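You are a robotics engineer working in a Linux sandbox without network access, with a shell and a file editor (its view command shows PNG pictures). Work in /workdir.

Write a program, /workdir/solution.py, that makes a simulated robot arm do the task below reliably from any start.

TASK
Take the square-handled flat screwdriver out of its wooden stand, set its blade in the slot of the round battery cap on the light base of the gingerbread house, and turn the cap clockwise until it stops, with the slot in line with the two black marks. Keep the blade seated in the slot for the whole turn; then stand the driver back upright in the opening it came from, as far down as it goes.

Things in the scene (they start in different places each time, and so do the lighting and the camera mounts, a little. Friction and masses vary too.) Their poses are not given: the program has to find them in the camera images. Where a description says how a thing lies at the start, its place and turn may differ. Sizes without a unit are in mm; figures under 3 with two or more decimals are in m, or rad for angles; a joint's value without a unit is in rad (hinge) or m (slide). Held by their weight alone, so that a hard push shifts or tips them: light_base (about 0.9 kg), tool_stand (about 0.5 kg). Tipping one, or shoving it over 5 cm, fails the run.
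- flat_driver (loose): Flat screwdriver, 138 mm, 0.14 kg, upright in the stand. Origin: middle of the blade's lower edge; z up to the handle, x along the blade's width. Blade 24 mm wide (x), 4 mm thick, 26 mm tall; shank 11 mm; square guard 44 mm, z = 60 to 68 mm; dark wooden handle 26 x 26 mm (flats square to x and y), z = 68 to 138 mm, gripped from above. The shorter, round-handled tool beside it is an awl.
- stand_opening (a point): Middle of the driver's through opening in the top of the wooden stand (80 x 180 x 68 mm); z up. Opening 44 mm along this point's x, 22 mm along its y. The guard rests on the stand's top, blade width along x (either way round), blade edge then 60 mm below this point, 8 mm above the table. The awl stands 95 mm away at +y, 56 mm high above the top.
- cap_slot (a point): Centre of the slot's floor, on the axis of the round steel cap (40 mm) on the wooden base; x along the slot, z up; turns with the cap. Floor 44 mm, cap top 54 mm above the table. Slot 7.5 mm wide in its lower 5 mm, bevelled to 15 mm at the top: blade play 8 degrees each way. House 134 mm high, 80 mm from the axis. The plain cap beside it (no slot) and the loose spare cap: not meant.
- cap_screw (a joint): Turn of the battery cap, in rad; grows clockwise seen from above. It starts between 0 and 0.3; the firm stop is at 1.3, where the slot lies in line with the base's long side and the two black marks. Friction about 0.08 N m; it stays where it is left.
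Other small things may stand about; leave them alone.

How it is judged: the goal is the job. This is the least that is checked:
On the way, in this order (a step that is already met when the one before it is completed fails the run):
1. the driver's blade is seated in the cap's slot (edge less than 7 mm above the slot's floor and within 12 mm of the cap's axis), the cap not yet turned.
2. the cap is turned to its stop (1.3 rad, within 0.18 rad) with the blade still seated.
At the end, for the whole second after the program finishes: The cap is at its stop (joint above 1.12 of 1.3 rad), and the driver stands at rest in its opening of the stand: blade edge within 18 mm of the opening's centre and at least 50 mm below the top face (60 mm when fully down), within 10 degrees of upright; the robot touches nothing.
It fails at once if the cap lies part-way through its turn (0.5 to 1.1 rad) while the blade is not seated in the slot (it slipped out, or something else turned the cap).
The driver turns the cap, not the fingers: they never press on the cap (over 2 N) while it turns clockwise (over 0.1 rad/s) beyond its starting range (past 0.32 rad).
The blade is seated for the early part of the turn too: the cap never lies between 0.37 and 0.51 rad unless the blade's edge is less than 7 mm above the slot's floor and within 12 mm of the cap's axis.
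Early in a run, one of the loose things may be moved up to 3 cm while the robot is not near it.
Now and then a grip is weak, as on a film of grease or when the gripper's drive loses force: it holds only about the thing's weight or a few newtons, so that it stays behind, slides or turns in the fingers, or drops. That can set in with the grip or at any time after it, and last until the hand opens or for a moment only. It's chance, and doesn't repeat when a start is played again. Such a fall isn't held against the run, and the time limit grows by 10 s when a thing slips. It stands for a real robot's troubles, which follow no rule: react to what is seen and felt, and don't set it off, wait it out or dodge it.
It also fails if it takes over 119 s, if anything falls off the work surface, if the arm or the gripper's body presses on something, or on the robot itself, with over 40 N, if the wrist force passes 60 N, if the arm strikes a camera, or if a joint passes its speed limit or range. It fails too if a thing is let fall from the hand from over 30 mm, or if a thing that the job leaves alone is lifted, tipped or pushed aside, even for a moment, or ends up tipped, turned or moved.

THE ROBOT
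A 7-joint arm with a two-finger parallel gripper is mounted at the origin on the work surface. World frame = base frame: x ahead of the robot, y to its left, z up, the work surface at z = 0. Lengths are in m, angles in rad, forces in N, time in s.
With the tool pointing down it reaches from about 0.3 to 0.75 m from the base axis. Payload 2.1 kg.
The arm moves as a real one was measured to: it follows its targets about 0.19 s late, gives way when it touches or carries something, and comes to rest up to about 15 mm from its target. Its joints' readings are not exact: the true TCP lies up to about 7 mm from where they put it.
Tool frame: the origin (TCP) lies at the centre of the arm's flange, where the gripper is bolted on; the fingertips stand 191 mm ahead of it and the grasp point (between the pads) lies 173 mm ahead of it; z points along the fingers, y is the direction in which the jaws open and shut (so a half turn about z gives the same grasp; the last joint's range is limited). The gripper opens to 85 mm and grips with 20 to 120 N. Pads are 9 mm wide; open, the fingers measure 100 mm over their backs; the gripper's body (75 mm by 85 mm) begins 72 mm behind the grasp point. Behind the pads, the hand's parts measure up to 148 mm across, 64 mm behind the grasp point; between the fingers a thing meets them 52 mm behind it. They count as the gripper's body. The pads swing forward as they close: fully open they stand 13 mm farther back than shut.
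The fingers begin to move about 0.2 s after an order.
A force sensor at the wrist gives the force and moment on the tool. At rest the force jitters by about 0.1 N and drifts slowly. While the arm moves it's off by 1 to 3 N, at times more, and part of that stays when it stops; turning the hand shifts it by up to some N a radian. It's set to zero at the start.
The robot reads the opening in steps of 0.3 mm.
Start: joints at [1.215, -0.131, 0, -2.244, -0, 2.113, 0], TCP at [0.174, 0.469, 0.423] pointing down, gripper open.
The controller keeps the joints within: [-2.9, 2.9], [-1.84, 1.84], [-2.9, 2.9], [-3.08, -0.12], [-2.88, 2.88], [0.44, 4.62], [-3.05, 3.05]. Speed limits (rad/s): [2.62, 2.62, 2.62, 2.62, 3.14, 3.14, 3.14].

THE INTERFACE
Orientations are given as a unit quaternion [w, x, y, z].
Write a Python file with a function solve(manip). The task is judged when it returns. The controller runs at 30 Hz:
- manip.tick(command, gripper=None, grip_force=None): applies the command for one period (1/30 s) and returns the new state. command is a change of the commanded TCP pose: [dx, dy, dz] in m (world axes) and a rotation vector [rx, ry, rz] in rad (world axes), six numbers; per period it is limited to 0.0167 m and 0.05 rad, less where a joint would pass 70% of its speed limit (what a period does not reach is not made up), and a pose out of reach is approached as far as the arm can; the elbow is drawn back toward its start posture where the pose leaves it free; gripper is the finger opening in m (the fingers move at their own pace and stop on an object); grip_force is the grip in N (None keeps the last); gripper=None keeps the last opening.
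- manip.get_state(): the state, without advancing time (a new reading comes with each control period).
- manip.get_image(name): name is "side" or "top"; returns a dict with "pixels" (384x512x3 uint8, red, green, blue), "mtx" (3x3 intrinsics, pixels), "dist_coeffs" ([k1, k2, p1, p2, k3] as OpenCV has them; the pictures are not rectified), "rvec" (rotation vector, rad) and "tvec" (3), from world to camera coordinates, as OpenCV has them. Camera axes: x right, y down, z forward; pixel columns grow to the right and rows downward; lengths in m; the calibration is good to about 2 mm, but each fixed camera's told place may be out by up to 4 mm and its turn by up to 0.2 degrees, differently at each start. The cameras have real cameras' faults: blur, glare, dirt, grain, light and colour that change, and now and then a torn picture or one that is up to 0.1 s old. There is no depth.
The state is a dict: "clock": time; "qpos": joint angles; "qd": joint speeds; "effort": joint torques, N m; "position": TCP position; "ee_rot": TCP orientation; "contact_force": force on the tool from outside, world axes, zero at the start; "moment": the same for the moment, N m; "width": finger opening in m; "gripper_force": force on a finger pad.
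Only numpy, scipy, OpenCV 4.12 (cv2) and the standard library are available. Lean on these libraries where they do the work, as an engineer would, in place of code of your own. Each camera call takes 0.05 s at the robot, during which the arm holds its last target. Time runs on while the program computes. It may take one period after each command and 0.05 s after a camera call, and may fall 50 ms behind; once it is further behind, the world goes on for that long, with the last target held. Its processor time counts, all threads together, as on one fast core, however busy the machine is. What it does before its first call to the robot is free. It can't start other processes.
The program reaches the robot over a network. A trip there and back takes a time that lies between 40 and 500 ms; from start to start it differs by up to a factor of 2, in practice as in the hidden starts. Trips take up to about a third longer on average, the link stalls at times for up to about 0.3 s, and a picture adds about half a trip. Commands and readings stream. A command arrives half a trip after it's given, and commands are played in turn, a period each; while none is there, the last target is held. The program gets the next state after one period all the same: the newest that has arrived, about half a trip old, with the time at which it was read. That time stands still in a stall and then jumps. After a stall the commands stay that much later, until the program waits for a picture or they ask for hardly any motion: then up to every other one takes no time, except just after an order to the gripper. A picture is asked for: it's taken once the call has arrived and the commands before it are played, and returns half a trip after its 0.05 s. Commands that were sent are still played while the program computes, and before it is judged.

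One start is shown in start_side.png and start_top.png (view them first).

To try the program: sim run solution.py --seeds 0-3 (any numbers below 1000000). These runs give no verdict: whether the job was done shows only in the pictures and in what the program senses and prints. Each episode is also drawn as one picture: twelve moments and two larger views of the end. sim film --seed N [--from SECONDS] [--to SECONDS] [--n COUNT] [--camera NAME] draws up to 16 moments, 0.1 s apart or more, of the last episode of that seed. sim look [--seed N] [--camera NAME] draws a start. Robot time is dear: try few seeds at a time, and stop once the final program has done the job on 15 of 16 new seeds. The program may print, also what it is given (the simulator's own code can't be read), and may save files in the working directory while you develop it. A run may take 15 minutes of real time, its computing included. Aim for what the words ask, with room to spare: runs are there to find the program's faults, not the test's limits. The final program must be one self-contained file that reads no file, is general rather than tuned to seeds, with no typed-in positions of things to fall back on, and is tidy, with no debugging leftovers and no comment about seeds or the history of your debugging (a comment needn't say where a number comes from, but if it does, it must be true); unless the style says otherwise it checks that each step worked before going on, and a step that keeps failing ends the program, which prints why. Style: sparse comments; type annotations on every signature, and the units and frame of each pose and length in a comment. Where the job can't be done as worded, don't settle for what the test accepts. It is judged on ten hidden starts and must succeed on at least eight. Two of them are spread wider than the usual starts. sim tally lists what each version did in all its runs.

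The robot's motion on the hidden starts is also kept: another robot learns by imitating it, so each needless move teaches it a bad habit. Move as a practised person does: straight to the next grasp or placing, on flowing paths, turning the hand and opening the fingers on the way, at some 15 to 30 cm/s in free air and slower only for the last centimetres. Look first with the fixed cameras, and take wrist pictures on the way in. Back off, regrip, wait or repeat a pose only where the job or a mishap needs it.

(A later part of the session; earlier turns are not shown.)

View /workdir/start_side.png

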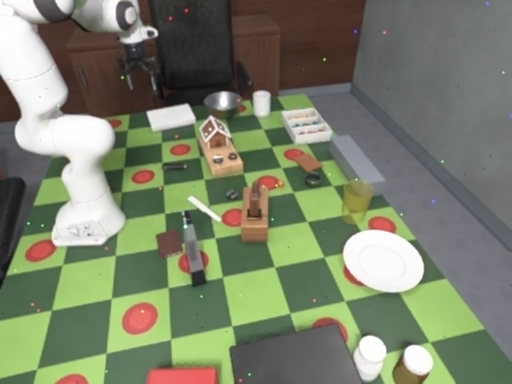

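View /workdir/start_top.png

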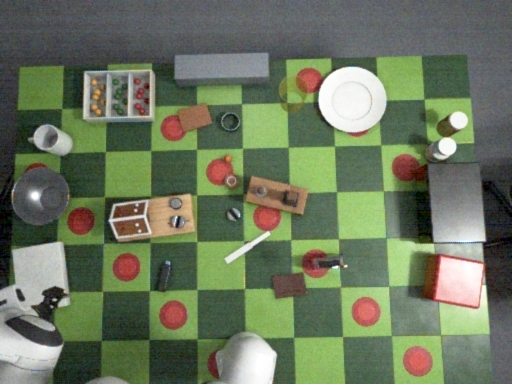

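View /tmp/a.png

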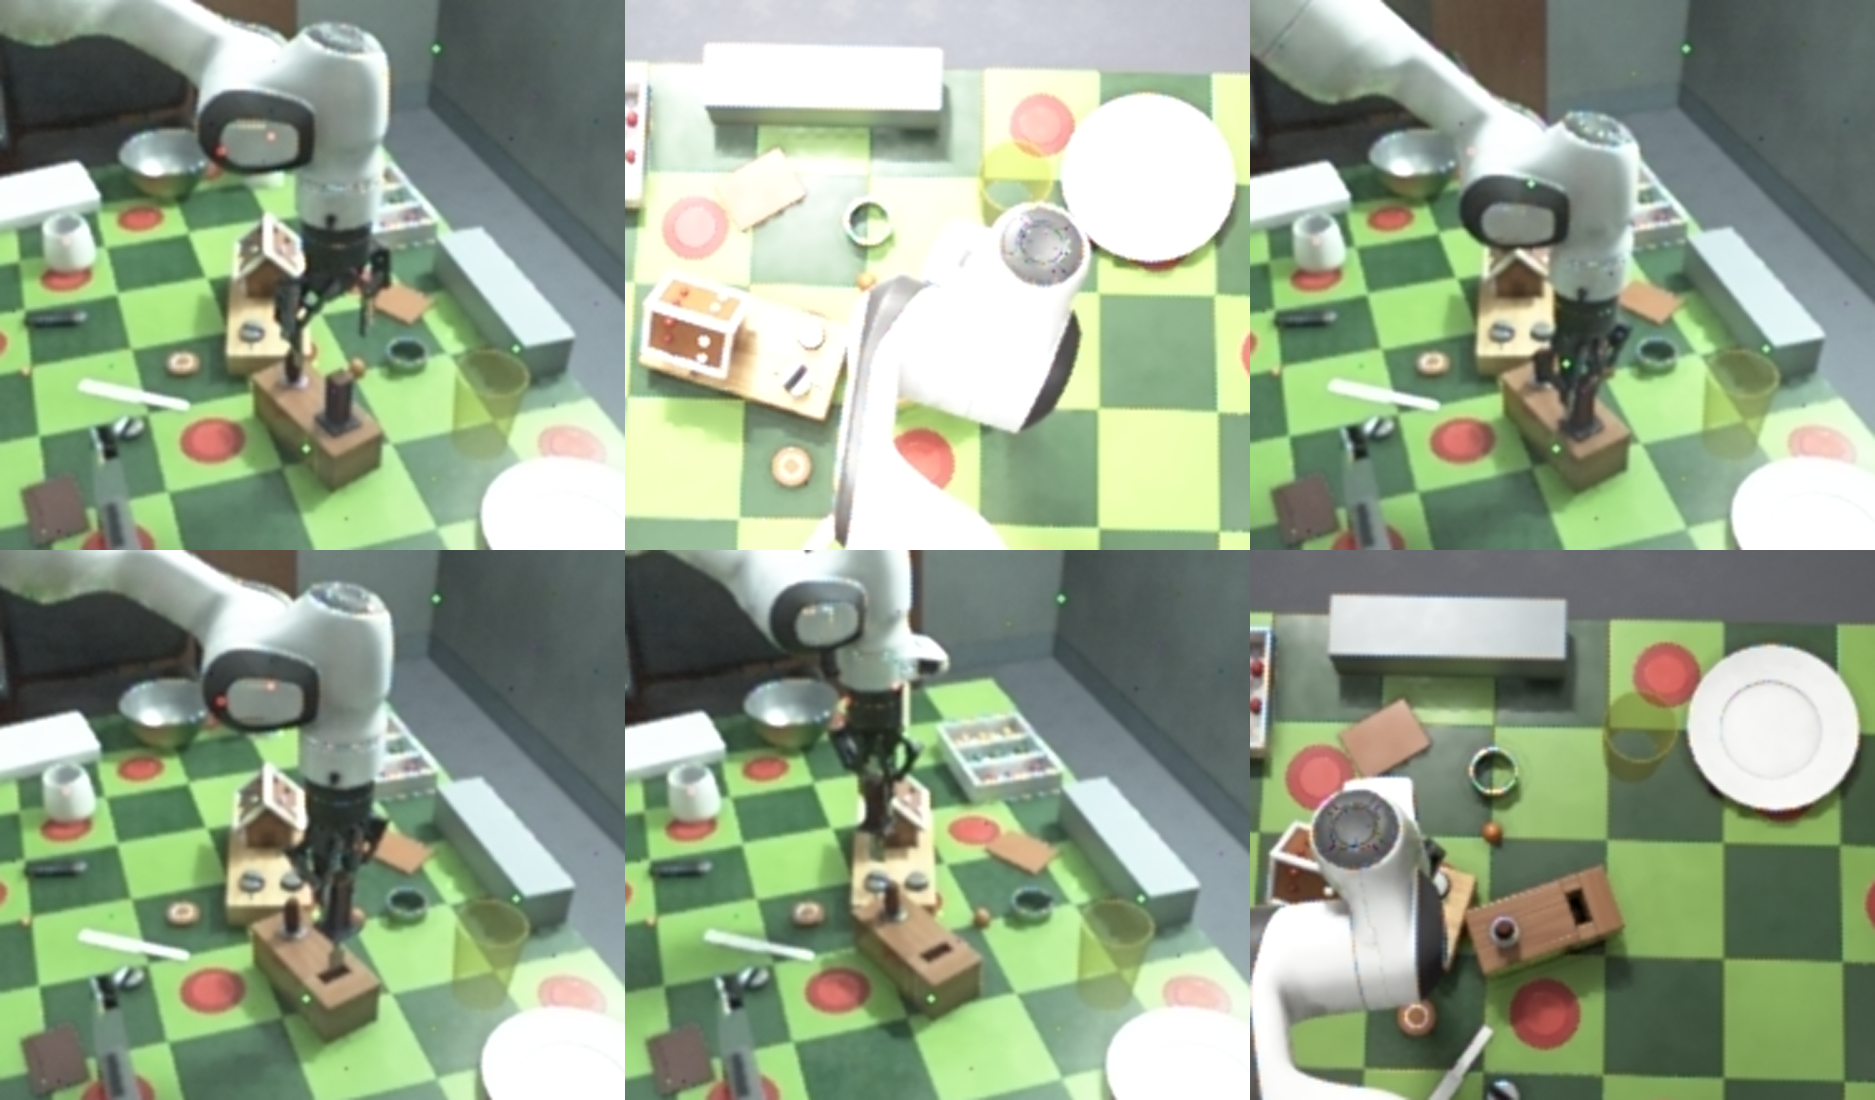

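```bash
cd /workdir; cat > dev/kin.py <<'E'
import numpy as np
from scipy.spatial.transform import Rotation as Ro
DH=[(0,.333,0),(0,0,-np.pi/2),(0,.316,np.pi/2),(.0825,0,np.pi/2),(-.0825,.384,-np.pi/2),(0,0,np.pi/2),(.088,.107,np.pi/2)]
def fk(q):
    T=np.eye(4);Z=[];O=[]
    for (a,d,al),t in zip(DH,q):
        ca,sa,c,s=np.cos(al),np.sin(al),np.cos(t),np.sin(t)
        T=T@np.array([[c,-s,0,a],[s*ca,c*ca,-sa,-d*sa],[s*sa,c*sa,ca,d*ca],[0,0,0,1]]);Z.append(T[:3,2]);O.append(T[:3,3])
    Z=np.array(Z);O=np.array(O)
    return T[:3,3],T[:3,:3],np.vstack([np.cross(Z,T[:3,3]-O).T,Z.T])
Q0=np.array([1.215,-0.131,0,-2.244,0,2.113,0])
def ik(q,p,R,k=.1,n=2):
    for _ in range(n):
        a,b,J=fk(q);e=np.r_[p-a,Ro.from_matrix(R@b.T).as_rotvec()];P=np.linalg.pinv(J)
        q=q+P@e+k*(np.eye(7)-P@J)@(Q0-q)
    return q
E
cat > dev/show2.py <<'E'
import pickle,sys;sys.path.insert(0,'dev')
from kin import *
np.set_printoptions(precision=1,suppress=True,linewidth=220,floatmode='fixed')
log,shots,b,st=pickle.load(open('data/e1.pkl','rb'))
s=log[300];print(fk(s['qpos'])[0]*1e3,s['position']*1e3,(Ro.from_matrix(fk(s['qpos'])[1])*Ro.from_quat(s['ee_rot'],scalar_first=True).inv()).as_rotvec())
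p=np.array([0.1743,0.4688,0.4234]);prev=p.copy();q=Q0
for i,s in enumerate(log):
    d=s['cp']-prev;prev=s['cp'];n=np.linalg.norm(d);p=p+d*min(1,.0167/max(n,1e-9))
    q=ik(s['qpos'].copy(),p,Ro.from_quat(s['cR']).as_matrix(),0,5)
    if i%12==0:print(i,s['tag'],(p-s['cp'])*1e3,s['qpos']*1e3,'dq',(s['qpos']-q)*1e3,s['effort'])
E
python dev/show2.py
```

```text
[ 566.2 -132.3  364.1] [ 566.2 -132.3  364.0] [-0.0  0.0  0.0]
0 go [0.0 0.0 0.0] [ 1215.0  -131.7    -0.1 -2243.0     0.0  2112.8     0.0] dq [ 0.0  0.0  0.0  0.1  0.0 -0.1  0.0] [ -0.0 -26.0  -0.1  23.0   0.7   2.3   0.0]
12 go [0.0 0.0 0.0] [ 1215.0  -131.7    -0.1 -2243.0     0.0  2112.8    -0.0] dq [ 19.7  49.0  27.5  59.2   5.7 -10.2  70.2] [ -0.1 -26.1  -0.1  23.0   0.6   2.3   0.0]
24 go [0.0 0.0 0.0] [ 1215.0  -131.7    -1.4 -2243.0     0.0  2112.8    -0.0] dq [128.9 223.7 158.6 253.5  65.6 -32.5 384.0] [ -0.7 -26.5  -0.8  22.1   0.5   2.1  -0.3]
36 go [-5.2  8.3  0.7] [ 1186.8  -161.0   -44.3 -2289.4    -2.4  2112.8   -99.1] dq [313.0 285.4 374.6 295.2 210.0 -49.5 831.0] [ -2.3 -27.8  -2.2  21.4  -0.2   2.5  -0.4]
48 go [-11.4  18.1   1.6] [ 1055.0  -322.5  -215.0 -2465.2   -85.4  2115.8  -464.4] dq [ 163.5  -48.2  646.3  -63.0  172.1  -89.0 1062.5] [ -1.7 -20.2   0.1  21.3  -0.3   2.8  -0.4]
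60 go [-11.4  18.1   1.6] [  853.7  -407.9  -460.0 -2543.4  -208.6  2146.2  -984.7] dq [ -43.9 -573.0  666.9 -406.3 -393.4  -54.1 1201.4] [ -0.8 -13.9   3.1  22.1  -0.2   2.9  -0.4]
72 go [-11.4  18.1   1.6] [  699.9  -244.9  -734.4 -2399.4  -169.3  2215.6 -1650.1] dq [  16.3 -498.6  241.2 -355.6 -424.1   42.9  657.9] [ -0.0 -14.1   4.8  22.6   1.7   3.1  -0.4]
84 h1 [-11.4  18.1   1.6] [  544.0    51.6  -766.6 -2168.4    62.0  2219.8 -2097.3] dq [  40.9 -152.1   13.7 -121.8 -113.1   34.6  155.9] [  0.1 -24.6   0.5  22.4   1.4   2.0  -0.2]
96 h1 [-11.4  18.1   1.6] [  396.1   176.0  -659.8 -2068.5   114.6  2219.8 -2199.4] dq [ 10.2  -7.7  -3.5 -20.7 -22.6  30.4  27.6] [ -0.9 -30.3  -2.8  23.0   1.1   1.8  -0.4]
108 h1 [-11.4  18.1   1.6] [  309.0   176.4  -570.4 -2059.9   114.6  2219.8 -2199.4] dq [  3.9   3.0   1.1 -11.6  -0.3  28.3  12.1] [ -0.9 -32.2  -2.3  23.0   0.2   1.7  -0.2]
120 h1 [-11.4  18.1   1.6] [  234.7   176.4  -494.6 -2055.0   112.0  2219.8 -2199.4] dq [-0.3 10.1  3.7 -6.3 14.5 27.0 -0.0] [ -0.9 -33.8  -2.0  23.0  -0.2   1.8  -0.0]
132 h1 [-11.4  18.1   1.6] [  167.6   176.4  -426.3 -2050.9   100.1  2219.8 -2199.4] dq [ -2.4  15.4   4.4  -2.0  17.6  26.0 -10.5] [ -0.9 -35.3  -1.7  23.0  -0.2   1.9   0.2]
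144 x+ [-11.4  18.1   1.6] [  113.3   174.3  -370.8 -2049.4    89.9  2219.8 -2199.1] dq [ -2.6   5.4   3.4 -15.2  14.3  29.5 -16.9] [ -0.8 -35.9  -1.4  22.9  -0.2   1.8   0.4]
156 x+ [-11.4  18.1   1.6] [   64.7   171.1  -320.4 -2049.1    79.9  2219.8 -2193.2] dq [ -2.2  -8.5   2.0 -32.7  10.6  34.1 -17.5] [ -0.9 -36.1  -1.1  23.1  -0.2   1.8   0.4]
168 h [-11.4  18.1   1.6] [   22.0   171.1  -274.7 -2041.6    73.9  2219.8 -2187.2] dq [ -1.9 -15.1   2.4 -37.1  12.0  37.0 -18.1] [ -0.9 -35.5  -0.9  22.9  -0.2   1.6   0.3]
180 x- [-11.4  18.1   1.6] [  -14.4   171.1  -235.3 -2033.1    68.6  2217.9 -2181.5] dq [ -1.8 -12.2   3.6 -27.1  15.8  34.3 -18.5] [ -0.9 -34.9  -0.8  23.1  -0.2   1.5   0.3]
192 x- [-11.4  18.1   1.6] [  -44.2   173.8  -203.7 -2025.8    63.1  2215.3 -2176.6] dq [ -1.8   5.1   5.4  -1.6  20.3  26.5 -18.4] [ -1.0 -35.2  -0.5  23.1  -0.2   1.5   0.4]
204 x- [-11.4  18.1   1.6] [  -70.9   174.1  -176.4 -2025.4    56.6  2215.3 -2172.6] dq [ -1.9  19.5   6.2  16.7  22.1  21.4 -18.0] [ -0.9 -35.7  -0.5  22.7  -0.2   1.6   0.4]
216 h [-11.4  18.1   1.6] [  -93.1   174.1  -155.4 -2025.4    50.5  2214.3 -2170.2] dq [ -2.5  25.6   5.6  24.1  21.2  18.4 -18.3] [ -1.0 -36.3  -0.4  21.9  -0.2   1.5   0.3]
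228 y+ [-11.4  18.1   1.6] [ -111.2   174.1  -138.4 -2026.2    45.7  2213.7 -2168.6] dq [ -4.9  27.1   3.5  24.8  20.1  17.3 -22.0] [ -0.9 -37.1  -0.2  21.4  -0.3   1.6   0.4]
240 y+ [-11.4  18.1   1.6] [ -128.4   174.1  -121.4 -2028.7    41.9  2213.6 -2166.8] dq [-10.3  30.7  -0.2  26.6  20.6  16.1 -31.3] [ -0.9 -37.5  -0.2  21.4  -0.2   1.5   0.3]
252 y+ [-11.4  18.1   1.6] [ -141.8   174.1  -104.8 -2028.8    38.8  2213.6 -2162.0] dq [-13.7  34.1  -2.4  30.7  21.2  14.9 -37.1] [ -0.8 -37.6   0.1  21.4  -0.2   1.6   0.3]
264 h [-11.4  18.1   1.6] [ -149.0   171.9   -87.6 -2031.7    35.4  2213.7 -2150.6] dq [ -8.6  32.7   0.8  28.5  20.2  14.7 -28.8] [ -0.8 -37.7   0.1  21.4  -0.2   1.7   0.4]
276 y- [-11.4  18.1   1.6] [ -154.0   168.6   -74.4 -2035.5    32.7  2213.6 -2141.1] dq [ -0.8  27.6   5.7  22.3  18.8  15.3 -15.4] [ -1.0 -37.5  -0.1  21.5  -0.2   1.7   0.3]
288 y- [-11.4  18.1   1.6] [ -162.2   167.6   -65.3 -2036.5    31.0  2213.6 -2139.1] dq [ 4.6 23.5  9.2 17.0 17.8 16.4 -5.8] [ -0.8 -37.6   0.1  21.4  -0.3   1.6   0.3]
300 h [-11.4  18.1   1.6] [ -172.0   167.6   -60.5 -2036.5    29.2  2213.6 -2139.1] dq [ 6.5 20.6  9.7 13.0 16.5 17.5  1.3] [ -1.0 -37.5   0.2  21.6  -0.2   1.7   0.2]
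312 h [-11.4  18.1   1.6] [ -179.7   167.6   -57.9 -2036.5    28.0  2213.6 -2139.1] dq [ 3.8 20.7  7.1 13.0 16.3 17.5  0.6] [ -1.0 -37.4   0.1  21.7  -0.2   1.7   0.0]
324 h [-11.4  18.1   1.6] [ -189.9   167.6   -54.9 -2036.5    26.2  2213.7 -2139.1] dq [ 0.1 20.7  3.5 13.0 15.7 17.5 -0.2] [ -0.8 -37.3   0.3  21.9  -0.2   1.9  -0.1]
336 fix [-11.4  18.1   1.6] [ -195.9   167.6   -49.8 -2036.5    25.3  2213.6 -2139.1] dq [ 6.3  9.7  8.6 -6.6 20.5 30.3 11.5] [ -0.8 -37.3   0.2  22.0  -0.2   1.8  -0.1]
348 hf [-11.4  18.1   1.6] [ -201.1   167.6   -44.4 -2036.5    24.5  2213.7 -2139.1] dq [ 14.9  -4.9  15.8 -32.4  26.6  46.8  26.7] [ -1.0 -37.3   0.2  22.0  -0.3   1.8  -0.1]
360 hf [-11.4  18.1   1.6] [ -207.7   167.6   -41.3 -2036.5    19.9  2213.6 -2139.1] dq [ 13.2  -4.9  13.7 -32.4  23.2  46.8  26.0] [ -1.7 -37.1  -0.7  23.2  -0.2   1.6  -0.3]
372 hf [-11.4  18.1   1.6] [ -231.5   167.6   -41.4 -2021.3     9.0  2198.4 -2152.8] dq [  0.6  -4.8   2.0 -17.2  14.7  31.6  10.6] [ -0.4 -35.7   0.4  22.9  -0.3   1.5  -0.4]
384 desc [-11.4  18.1   1.6] [ -233.9   167.6   -37.7 -2020.9     7.1  2197.7 -2152.9] dq [  1.5 -27.6   2.4   3.0  12.5 -11.7  10.2] [ -0.9 -35.9   0.3  23.0  -0.2   1.5  -0.3]
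396 desc [-11.4  18.1   1.6] [ -234.4   167.6   -37.2 -2020.9     7.0  2197.7 -2152.9] dq [   2.1 -114.3    1.8   48.2    8.7 -143.6   11.6] [ -0.9 -35.5   0.3  22.7  -0.3   1.6  -0.3]
408 h2 [-11.4  18.1   1.6] [ -237.1   198.8   -34.7 -2026.1     6.9  2213.1 -2152.9] dq [   1.8 -101.2    1.7   48.3    8.9 -151.6   11.2] [ -1.0 -34.0   0.2  19.9  -0.2   3.1  -0.3]
420 h2 [-11.4  18.1   1.6] [ -239.8   295.3   -31.8 -2062.1     6.9  2334.7 -2152.9] dq [  1.4  -4.6   2.4  12.3   9.8 -30.0  10.6] [ -0.9 -40.2   0.3  21.2  -0.2   3.1  -0.3]
432 h2 [-11.4  18.1   1.6] [ -241.3   308.8   -30.2 -2062.4     6.9  2346.9 -2152.9] dq [  1.2   8.9   2.7  12.1  10.4 -17.8  10.2] [ -1.0 -39.2   0.4  20.6  -0.3   3.0  -0.2]
444 grip [-11.4  18.1   1.6] [ -243.4   308.8   -28.1 -2062.4     6.5  2347.1 -2152.9] dq [  1.0   8.9   2.9  12.1  10.8 -17.6   9.6] [ -0.9 -39.3   0.3  20.6  -0.3   3.0  -0.2]
456 grip [-11.4  18.1   1.6] [ -244.7   308.8   -26.7 -2062.4     6.0  2347.1 -2152.9] dq [  0.9   8.9   2.9  12.1  10.8 -17.6   9.3] [ -1.0 -39.2   0.3  20.6  -0.3   3.0  -0.3]
468 grip [-11.4  18.1   1.6] [ -245.6   308.7   -24.6 -2062.3     5.5  2352.1 -2152.9] dq [  1.5   8.9   3.6  12.1  10.9 -12.6   8.8] [ -1.1 -39.1   0.0  20.4  -0.2   2.8  -0.1]
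480 grip [-11.4  18.1   1.6] [ -246.7   308.7   -24.3 -2062.3     5.4  2352.1 -2152.9] dq [  0.9   8.9   3.2  12.1  11.1 -12.6   8.7] [ -1.0 -39.1   0.3  20.4  -0.3   2.7  -0.2]
492 press [-11.4  18.1   1.6] [ -248.6   308.7   -22.4 -2062.3     4.9  2352.1 -2152.9] dq [  0.8   6.6   3.3  12.7  11.3 -15.5   8.2] [ -0.9 -39.1   0.3  20.4  -0.3   2.8  -0.3]
504 press [-11.4  18.1   1.6] [ -248.6   308.7   -22.4 -2062.3     4.9  2352.1 -2152.9] dq [  0.9  -0.3   3.2  14.4  11.1 -24.1   8.2] [ -1.0 -39.1   0.2  20.3  -0.3   2.8  -0.3]
516 press [-11.4  18.1   1.6] [ -249.0   308.7   -22.1 -2062.3     4.7  2352.1 -2152.9] dq [  0.9  -7.3   3.2  16.0  11.0 -32.7   8.1] [ -1.0 -38.1   0.3  19.8  -0.3   2.9  -0.3]
528 press [-11.4  18.1   1.6] [ -249.5   308.8   -21.5 -2062.4     4.6  2352.1 -2152.9] dq [  0.9 -14.3   3.2  17.4  10.9 -41.2   8.0] [ -1.0 -36.9   0.3  19.2  -0.4   3.0  -0.3]
540 press [-11.4  18.1   1.6] [ -249.9   308.8   -21.2 -2063.0     4.5  2354.0 -2152.9] dq [  0.9 -21.5   3.1  18.2  10.8 -47.8   7.9] [ -0.9 -35.9   0.3  18.5  -0.4   2.9  -0.2]
552 press [-11.4  18.1   1.6] [ -250.5   308.8   -20.9 -2064.2     4.5  2358.6 -2152.9] dq [  0.7 -28.7   3.0  18.2  10.8 -51.7   7.8] [ -1.0 -34.7   0.4  17.7  -0.4   2.8  -0.2]
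564 press [-11.4  18.1   1.6] [ -251.0   309.1   -20.5 -2064.8     4.5  2362.5 -2152.9] dq [  0.6 -35.8   3.0  18.6  10.8 -56.3   7.7] [ -1.0 -33.6   0.3  17.1  -0.4   2.8  -0.1]
576 hp [-11.4  18.1   1.6] [ -251.2   309.1   -20.3 -2065.1     4.5  2363.1 -2152.9] dq [  0.6 -39.5   3.0  18.8  10.8 -59.9   7.7] [ -0.9 -32.4   0.3  16.4  -0.4   2.9  -0.2]
588 hp [-11.4  18.1   1.6] [ -251.3   309.1   -20.2 -2065.3     4.5  2363.4 -2152.9] dq [  0.6 -39.5   3.0  18.7  10.9 -59.6   7.6] [ -0.9 -31.5   0.4  15.9  -0.4   2.9  -0.2]
600 hp [-11.4  18.1   1.6] [ -251.4   309.1   -20.1 -2065.4     4.5  2363.5 -2152.9] dq [  0.6 -39.5   3.0  18.6  10.9 -59.4   7.6] [ -0.9 -31.2   0.4  15.7  -0.4   3.0  -0.2]
612 lift [-11.4  18.1   1.6] [ -251.5   309.1   -20.0 -2065.4     4.5  2363.5 -2152.9] dq [  0.3   1.9   3.2  10.9  11.8 -10.3   7.5] [ -1.0 -31.2   0.4  15.8  -0.4   3.0  -0.2]
624 lift [-11.4  18.1   1.6] [ -251.6   309.0   -19.9 -2065.4     4.5  2363.5 -2152.9] dq [ -0.6 100.8   4.0 -32.0  13.6 131.4   7.5] [ -0.9 -33.4   0.4  17.0  -0.5   2.8  -0.2]
636 lift [-11.4  18.1   1.6] [ -251.6   295.9   -19.5 -2060.0     3.8  2350.2 -2152.9] dq [ -0.5 117.3   4.1 -49.9  13.4 171.1   7.6] [ -0.9 -44.2   0.4  23.9  -0.2   1.8  -0.2]
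648 hl [-11.4  18.1   1.6] [ -252.0   207.9   -18.8 -2018.6     3.7  2228.9 -2152.9] dq [ 0.8 29.3  3.1 -8.5 13.8 49.8  7.3] [ -0.9 -37.5   0.3  22.3  -0.2   1.6  -0.3]
660 hl [-11.4  18.1   1.6] [ -252.5   189.5   -18.8 -2013.7     3.7  2207.7 -2152.9] dq [ 0.7 10.9  2.7 -3.7 13.8 28.6  7.3] [ -1.0 -37.9   0.3  22.9  -0.3   1.6  -0.3]
672 hl [-11.4  18.1   1.6] [ -252.7   189.5   -18.5 -2013.7     3.7  2207.5 -2152.9] dq [ 0.7 10.9  2.8 -3.7 13.9 28.4  7.2] [ -1.0 -37.9   0.3  22.9  -0.3   1.6  -0.2]
684 tr [-11.4  18.1   1.6] [ -253.4   189.5   -17.8 -2013.7     3.6  2207.5 -2152.9] dq [ 0.3 11.2  2.7 -3.2 13.9 28.3  5.5] [ -0.9 -37.8   0.4  22.9  -0.2   1.6  -0.3]
696 tr [-11.4  18.1   1.6] [ -253.4   189.5   -17.8 -2013.7     3.6  2207.5 -2152.9] dq [ -34.1   41.6   -6.4   38.3   13.9   17.2 -141.8] [ -0.9 -37.8   0.4  22.8  -0.2   1.6  -0.3]
708 tr [-11.4  18.1   1.6] [ -253.4   189.5   -15.3 -2013.7     3.6  2207.1 -2150.8] dq [-139.2  112.3  -36.0  132.7   11.4   -8.3 -583.2] [  0.1 -38.2   1.0  22.3  -0.0   1.6   0.4]
720 tr [-11.4  18.1   1.6] [ -229.6   177.4    11.7 -2034.5     3.6  2206.3 -1973.6] dq [-223.7  143.9  -74.6  169.0    8.0  -26.9 -941.3] [  2.3 -39.0   2.1  21.6   0.1   2.1   0.5]
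732 tr [-11.4  18.1   1.6] [ -125.7   110.3    64.0 -2116.3     0.1  2207.4 -1491.0] dq [-160.8   80.7  -85.8   93.2    5.7  -31.0 -775.7] [  1.6 -35.7   1.8  21.2   0.4   2.7   0.4]
744 dn [-11.4  18.1   1.6] [  -15.1    66.9   125.6 -2168.9     0.1  2211.3  -986.8] dq [ -53.5   36.4  -34.3   40.1    6.3  -27.9 -312.2] [ -0.3 -33.8  -0.1  21.5   0.4   3.0   0.4]
756 dn [-11.4  18.1   1.6] [   49.3    60.7   143.0 -2177.3     0.1  2216.7  -721.6] dq [ -4.6  20.6  -1.5  39.1   7.6 -39.4 -47.9] [ -0.0 -33.5  -0.2  21.4   0.4   2.9   0.3]
768 h3 [-11.4  18.1   1.6] [   58.8    60.7   137.6 -2178.5     0.1  2218.9  -693.7] dq [ -1.8  16.8  -0.2  40.7   7.9 -43.8 -20.2] [  0.9 -33.1  -0.3  21.2   0.4   2.9   0.4]
780 h3 [-11.4  18.1   1.6] [   75.4    60.7   120.5 -2194.1     0.1  2237.1  -692.9] dq [ -1.9  16.9  -0.5  25.1   7.0 -25.6 -18.7] [  0.9 -32.4  -0.3  21.5   0.4   3.1   0.4]
792 h3 [-11.4  18.1   1.6] [   89.4    60.7   106.4 -2197.4     0.1  2240.5  -692.8] dq [ -1.9  16.9  -0.5  21.8   6.2 -22.2 -18.1] [  0.8 -32.5  -0.3  21.3   0.4   3.0   0.3]
804 fix [-11.4  18.1   1.6] [   99.7    60.7    96.0 -2197.4     0.1  2240.6  -692.8] dq [ 10.2  12.1  11.2  18.9  11.0 -35.9  -5.4] [  0.9 -32.5  -0.3  21.3   0.5   2.9   0.4]
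816 hf [-11.4  18.1   1.6] [  111.6    60.7    84.1 -2197.4     0.1  2240.7  -692.8] dq [ 15.9   9.6  16.6  17.1  12.6 -42.2   0.9] [  0.9 -32.6  -0.4  21.3   0.5   3.0   0.3]
828 hf [-11.4  18.1   1.6] [  115.1    60.7    60.5 -2197.4     0.1  2254.7  -692.8] dq [  5.9   9.6   6.6  17.1  11.7 -28.2   1.5] [  0.3 -32.0  -0.2  21.2  -0.1   3.0  -0.1]
840 hf [-11.4  18.1   1.6] [  115.2    60.7    47.6 -2197.4     0.1  2259.9  -692.8] dq [ -0.6   9.6   0.2  17.1  11.2 -22.9   1.9] [  0.7 -32.1  -0.3  21.3   0.0   3.1  -0.2]
```

```bash
cd /workdir; cat > dev/id.py <<'E'
import pickle,sys;sys.path.insert(0,'dev')
from kin import *
np.set_printoptions(precision=2,suppress=True,linewidth=220,floatmode='fixed')
log,shots,b,st=pickle.load(open('data/e1.pkl','rb'))
def frames(q):
    T=np.eye(4);o=[]
    for (a,d,al),t in zip(DH,q):
        ca,sa,c,s=np.cos(al),np.sin(al),np.cos(t),np.sin(t)
        T=T@np.array([[c,-s,0,a],[s*ca,c*ca,-sa,-d*sa],[s*sa,c*sa,ca,d*ca],[0,0,0,1]]);o.append(T)
    return o
def greg(q):
    F=frames(q);Y=np.zeros((7,28))
    for l in range(7):
        for j in range(l+1):
            z=F[j][:3,2];g=np.array([0,0,9.81])
            Y[j,4*l]=np.cross(z,F[l][:3,3]-F[j][:3,3])@g
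            for k in range(3):Y[j,4*l+1+k]=np.cross(z,F[l][:3,k])@g
    return Y
p=np.array([0.1743,0.4688,0.4234]);prev=p.copy();CP=[]
for s in log:
    d=s['cp']-prev;prev=s['cp'];n=np.linalg.norm(d);p=p+d*min(1,.0167/max(n,1e-9));CP.append(p)
for lag in (14,17,20,23):
  A=[];y=[];rows=[]
  for i in range(100,len(log)):
    s=log[i];c=log[i-lag];cp=CP[i-lag]
    if np.linalg.norm(CP[min(i-lag+6,len(log)-1)]-CP[i-lag-12])>.01:continue
    q=s['qpos'];qd=ik(q.copy(),cp,Ro.from_quat(c['cR']).as_matrix(),0,3);J=fk(q)[2];dq=qd-q
    X=np.c_[np.diag(dq),J[:3].T@J[:3]@dq,J[3:].T@J[3:]@dq,greg(q),np.eye(7),np.linalg.svd(J)[2][-1]*np.sign(np.linalg.svd(J)[2][-1][0])*s['qd'][0]]
    A.append(X);y.append(s['effort']);rows.append((i,q,dq,J))
  A=np.vstack(A);y=np.concatenate(y);x=np.linalg.solve(A.T@A+1e-7*np.eye(A.shape[1]),A.T@y);print(lag,x[:9],(A@x-y).reshape(-1,7).std(0))
for i,q,dq,J in rows[::8]:
    K=np.diag([40,30,50,25,35,25,10])+J.T@np.diag([400,400,400,15,15,15])@J
    print(i,log[i]['tag'],K@dq,(log[i]['qpos']-log[i-6]['qpos'])*1e3)
E
python dev/id.py
```

```text
14 [ -64.69   34.71 -227.03   14.15   16.81   21.99   16.26  369.56    4.35] [0.43 0.18 0.24 0.21 0.10 0.08 0.06]
17 [ -22.76   32.24 -227.80   17.63   15.82   23.43   14.33  385.05    7.63] [0.41 0.11 0.22 0.14 0.09 0.07 0.05]
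20 [  18.46   29.54 -224.11   20.84   14.73   24.74   12.08  399.38   10.66] [0.37 0.11 0.21 0.10 0.08 0.06 0.05]
23 [  47.66   27.91 -229.60   23.31   13.64   25.22   10.47  400.47   12.61] [0.35 0.26 0.20 0.16 0.07 0.05 0.06]
101 h1 [-0.75 -0.35 -0.31  0.92  0.63 -0.79 -0.36] [-28.88   1.48  30.36   4.24   0.00   0.00  -0.03]
109 h1 [-0.51 -0.81 -0.50  0.80 -0.13 -0.76 -0.23] [-50.95   0.00  51.52   3.96  -0.00   0.00  -0.00]
117 h1 [-0.40 -1.14 -0.62  0.82 -0.57 -0.72 -0.15] [-41.62   0.01  42.47   2.73  -0.18   0.00   0.00]
125 h1 [-0.34 -1.51 -0.69  0.82 -0.70 -0.68  0.00] [-34.52   0.00  35.17   2.17  -5.68  -0.00  -0.00]
133 h1 [-0.29 -1.81 -0.73  0.82 -0.71 -0.66  0.15] [-35.26  -0.01  35.93   2.04  -6.54  -0.00  -0.00]
141 x+ [-0.27 -1.94 -0.75  0.81 -0.72 -0.65  0.26] [-28.48  -1.06  29.13   0.82  -5.34  -0.00   0.00]
149 x+ [-0.26 -1.91 -0.73  0.78 -0.72 -0.64  0.32] [-24.69  -1.82  25.42   0.02  -5.02  -0.00   2.17]
157 x+ [-0.29 -1.89 -0.75  0.71 -0.75 -0.65  0.33] [-25.11  -1.19  26.14   0.67  -4.85   0.00   3.41]
165 h [-0.34 -1.27 -0.75  0.71 -0.74 -0.76  0.33] [-23.37  -0.00  25.20   4.52  -3.23   0.00   3.36]
173 h [-0.36 -0.60 -0.71  0.74 -0.73 -0.88  0.33] [-16.42   0.00  17.74   3.53  -2.33   0.00   2.47]
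181 x- [-0.38  0.11 -0.70  0.70 -0.73 -0.93  0.33] [-18.35   0.03  19.87   4.71  -2.77  -2.21   2.96]
189 x- [-0.37  0.43 -0.67  0.75 -0.71 -0.93  0.33] [-12.06   1.56  12.88   3.69  -2.19  -1.23   2.05]
197 x- [-0.35  0.27 -0.67  0.75 -0.72 -0.92  0.33] [-11.58   0.38  11.91   0.42  -2.59  -0.00   1.73]
205 x- [-0.32  0.05 -0.65  0.57 -0.72 -0.92  0.33] [-12.45  -0.01  12.40  -0.00  -3.37  -0.10   1.80]
213 h [-0.30 -0.36 -0.64  0.01 -0.73 -0.92  0.33] [-10.64  -0.00  10.03   0.00  -2.93  -0.48   1.11]
221 h [-0.27 -0.77 -0.64 -0.53 -0.74 -0.92  0.33] [-10.53   0.00   9.92   0.00  -2.84  -0.60   1.03]
229 y+ [-0.31 -1.24 -0.69 -0.97 -0.77 -0.91  0.33] [-6.83 -0.00  6.37 -0.92 -1.76 -0.01  0.54]
237 y+ [-0.25 -1.68 -0.64 -0.81 -0.76 -0.82  0.33] [-10.57  -0.00  10.35  -1.88  -2.31   0.00   0.98]
245 y+ [-0.29 -1.73 -0.68 -0.79 -0.76 -0.81  0.33] [-8.74 -0.00  9.26 -0.00 -1.73 -0.00  1.34]
253 y+ [-0.15 -1.84 -0.55 -0.86 -0.77 -0.80  0.34] [-4.38 -0.01  7.51 -0.15 -1.40  0.00  3.82]
261 h [-0.38 -1.94 -0.76 -0.85 -0.77 -0.77  0.33] [-3.22 -1.16  7.99 -1.54 -1.64 -0.00  5.43]
269 h [-0.33 -1.92 -0.71 -0.87 -0.77 -0.75  0.33] [-2.90 -1.77  7.11 -1.98 -1.43  0.00  4.95]
277 y- [-0.25 -1.91 -0.62 -0.89 -0.77 -0.73  0.34] [-2.33 -1.58  6.31 -1.83 -1.28 -0.00  4.52]
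285 y- [-0.31 -1.87 -0.67 -0.86 -0.77 -0.72  0.33] [-4.69 -0.40  4.53 -0.36 -0.85 -0.00  0.52]
293 y- [-0.33 -1.87 -0.69 -0.83 -0.77 -0.72  0.32] [-2.36  0.00  2.09 -0.01 -0.39 -0.00  0.04]
301 h [-0.24 -1.81 -0.55 -0.69 -0.77 -0.71  0.20] [-9.18 -0.00  3.63  0.00 -1.63  0.00  0.00]
309 h [-0.47 -1.74 -0.75 -0.54 -0.78 -0.69  0.10] [-3.24 -0.00  0.96 -0.00 -0.44 -0.00 -0.00]
317 h [-0.73 -1.66 -0.95 -0.38 -0.78 -0.68  0.01] [-4.51  0.00  1.64  0.00 -0.89  0.00  0.00]
325 h [-0.45 -1.62 -0.65 -0.28 -0.78 -0.67 -0.09] [-4.75 -0.00  1.34 -0.00 -0.77  0.00 -0.00]
333 fix [-0.28 -1.63 -0.48 -0.28 -0.78 -0.67 -0.09] [-2.92  0.00  2.81  0.00 -0.41 -0.01 -0.00]
341 fix [-0.37 -1.63 -0.58 -0.28 -0.78 -0.67 -0.07] [-2.44  0.00  2.86  0.01 -0.44 -0.00  0.00]
349 hf [-0.35 -1.64 -0.56 -0.27 -0.78 -0.67 -0.06] [-2.30 -0.00  2.25 -0.00 -0.38  0.00  0.01]
375 desc [-0.44 -0.02 -0.53  0.63 -0.77 -0.93 -0.31] [-4.41 -0.00  3.65  2.43 -2.43 -2.25 -1.66]
383 desc [-0.44 -0.02 -0.53  0.63 -0.77 -0.93 -0.31] [ 0.00 -0.00  0.00  0.00 -0.00 -0.00  0.00]
391 desc [-0.44 -0.02 -0.53  0.63 -0.77 -0.93 -0.31] [ 0.00 -0.00  0.00 -0.00  0.00  0.00 -0.01]
432 h2 [-0.41 -0.86 -0.54  0.00 -0.60  0.66 -0.31] [-0.55  0.00  0.55  0.00 -0.00  1.06 -0.00]
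440 grip [-0.40 -0.86 -0.54 -0.00 -0.62  0.65 -0.30] [-0.87 -0.00  0.88 -0.00 -0.14  0.06 -0.00]
448 grip [-0.40 -0.86 -0.55 -0.00 -0.62  0.65 -0.29] [-0.83  0.01  0.85  0.00 -0.30  0.00  0.01]
456 grip [-0.40 -0.86 -0.55 -0.00 -0.62  0.65 -0.29] [-0.56 -0.01  0.57 -0.00 -0.21  0.05  0.00]
464 grip [-0.43 -0.82 -0.58 -0.04 -0.62  0.60 -0.28] [-0.58  0.00  0.75  0.00 -0.28  0.95 -0.00]
472 grip [-0.56 -0.66 -0.71 -0.23 -0.62  0.41 -0.27] [-0.38 -0.04  0.69  0.03 -0.24  2.42 -0.00]
480 grip [-0.46 -0.67 -0.62 -0.23 -0.63  0.41 -0.27] [-0.50  0.00  0.21  0.00 -0.00  0.01 -0.00]
488 grip [-0.45 -0.67 -0.62 -0.23 -0.63  0.41 -0.27] [-0.50 -0.00  0.48  0.00 -0.11 -0.00  0.00]
496 press [-0.45 -0.67 -0.62 -0.23 -0.63  0.41 -0.26] [-0.01 -0.00 -0.00 -0.00 -0.00  0.01 -0.00]
504 press [-0.45 -0.67 -0.62 -0.23 -0.63  0.41 -0.26] [-0.00  0.01  0.00  0.00  0.00 -0.00  0.00]
512 press [-0.45 -0.57 -0.62 -0.29 -0.63  0.41 -0.26] [-0.18  0.00  0.17  0.00 -0.08 -0.01 -0.00]
520 press [-0.45  0.19 -0.62 -0.75 -0.63  0.47 -0.26] [-0.29  0.03  0.30 -0.01 -0.10 -0.00  0.00]
528 press [-0.45  0.94 -0.61 -1.21 -0.63  0.52 -0.26] [-0.25  0.05  0.25 -0.03 -0.05  0.03 -0.00]
536 press [-0.45  1.70 -0.60 -1.66 -0.62  0.55 -0.26] [-0.22  0.00  0.18 -0.27 -0.11  0.79  0.00]
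544 press [-0.42  2.48 -0.58 -2.13 -0.62  0.51 -0.26] [-0.27  0.00  0.15 -0.53  0.00  1.95 -0.00]
552 press [-0.39  3.28 -0.54 -2.60 -0.62  0.45 -0.26] [-0.26  0.00  0.16 -0.56  0.00  2.19  0.00]
560 press [-0.38  4.07 -0.53 -3.10 -0.63  0.37 -0.26] [-0.29  0.25  0.25 -0.24  0.00  2.32 -0.00]
568 press [-0.38  4.84 -0.52 -3.55 -0.63  0.39 -0.26] [-0.12  0.00  0.10 -0.22  0.00  0.58  0.00]
576 hp [-0.38  5.61 -0.52 -3.98 -0.63  0.44 -0.26] [-0.08 -0.01  0.07 -0.11 -0.00  0.18  0.00]
584 hp [-0.38  6.37 -0.51 -4.42 -0.62  0.49 -0.26] [-0.05  0.00  0.04 -0.10 -0.00  0.17 -0.00]
592 hp [-0.38  7.14 -0.51 -4.85 -0.62  0.54 -0.26] [-0.06 -0.00  0.05 -0.11  0.01  0.17 -0.00]
600 hp [-0.38  7.24 -0.51 -4.91 -0.62  0.54 -0.26] [-0.04 -0.00  0.04  0.00  0.00  0.00  0.00]
608 lift [-0.38  7.24 -0.51 -4.91 -0.62  0.54 -0.26] [-0.06  0.00  0.05 -0.00 -0.00  0.00 -0.00]
616 lift [-0.38  7.24 -0.51 -4.91 -0.62  0.54 -0.26] [-0.04 -0.00  0.04  0.00 -0.00 -0.00 -0.00]
624 lift [-0.37  7.25 -0.51 -4.91 -0.62  0.54 -0.26] [-0.03 -0.07  0.03  0.00 -0.00 -0.00  0.00]
669 hl [-0.42 -1.44 -0.55  0.62 -0.77 -0.82 -0.25] [-0.13 -0.00  0.15 -0.01 -0.00 -0.07 -0.00]
677 hl [-0.42 -1.44 -0.55  0.62 -0.77 -0.82 -0.25] [-0.12 -0.00  0.12 -0.01 -0.01 -0.00 -0.00]
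685 tr [-0.42 -1.44 -0.55  0.62 -0.77 -0.82 -0.25] [-0.45  0.00  0.48 -0.00 -0.09  0.00  0.00]
693 tr [-0.42 -1.44 -0.55  0.62 -0.77 -0.82 -0.25] [-0.00  0.01  0.01 -0.00  0.00  0.00  0.00]
701 tr [-0.42 -1.44 -0.56  0.62 -0.77 -0.82 -0.25] [ 0.00  0.00  0.04  0.00  0.01 -0.00  0.00]
766 h3 [-0.01 -2.25 -0.05 -0.53 -0.16  0.66  0.40] [ 2.47 -0.00 -2.87 -0.35  0.01  0.70  5.95]
774 h3 [ 0.19 -1.92  0.15 -0.45 -0.17  0.61  0.36] [ 8.38  0.00 -9.12 -7.19  0.00  8.97  0.39]
782 h3 [ 0.15 -1.18  0.09 -0.62 -0.20  0.67  0.36] [ 6.13 -0.00 -5.93 -5.89 -0.00  6.30  0.25]
790 h3 [ 0.15 -1.12  0.09 -0.53 -0.18  0.68  0.36] [ 8.44  0.00 -8.52 -1.15  0.00  1.24  0.00]
798 fix [ 0.15 -1.13  0.10 -0.53 -0.15  0.68  0.36] [ 6.00  0.00 -6.03  0.00 -0.01  0.06  0.01]
806 fix [ 0.15 -1.13  0.10 -0.52 -0.14  0.68  0.35] [ 3.01  0.00 -3.01 -0.01  0.00  0.01  0.00]
814 hf [ 0.14 -1.14  0.10 -0.52 -0.11  0.68  0.35] [ 7.80  0.00 -7.83 -0.00  0.00  0.03  0.00]
840 hf [ 0.14 -0.49  0.10 -0.55 -0.59  0.68 -0.16] [ 0.02  0.00 -0.01  0.00 -0.00  0.11 -0.00]
```

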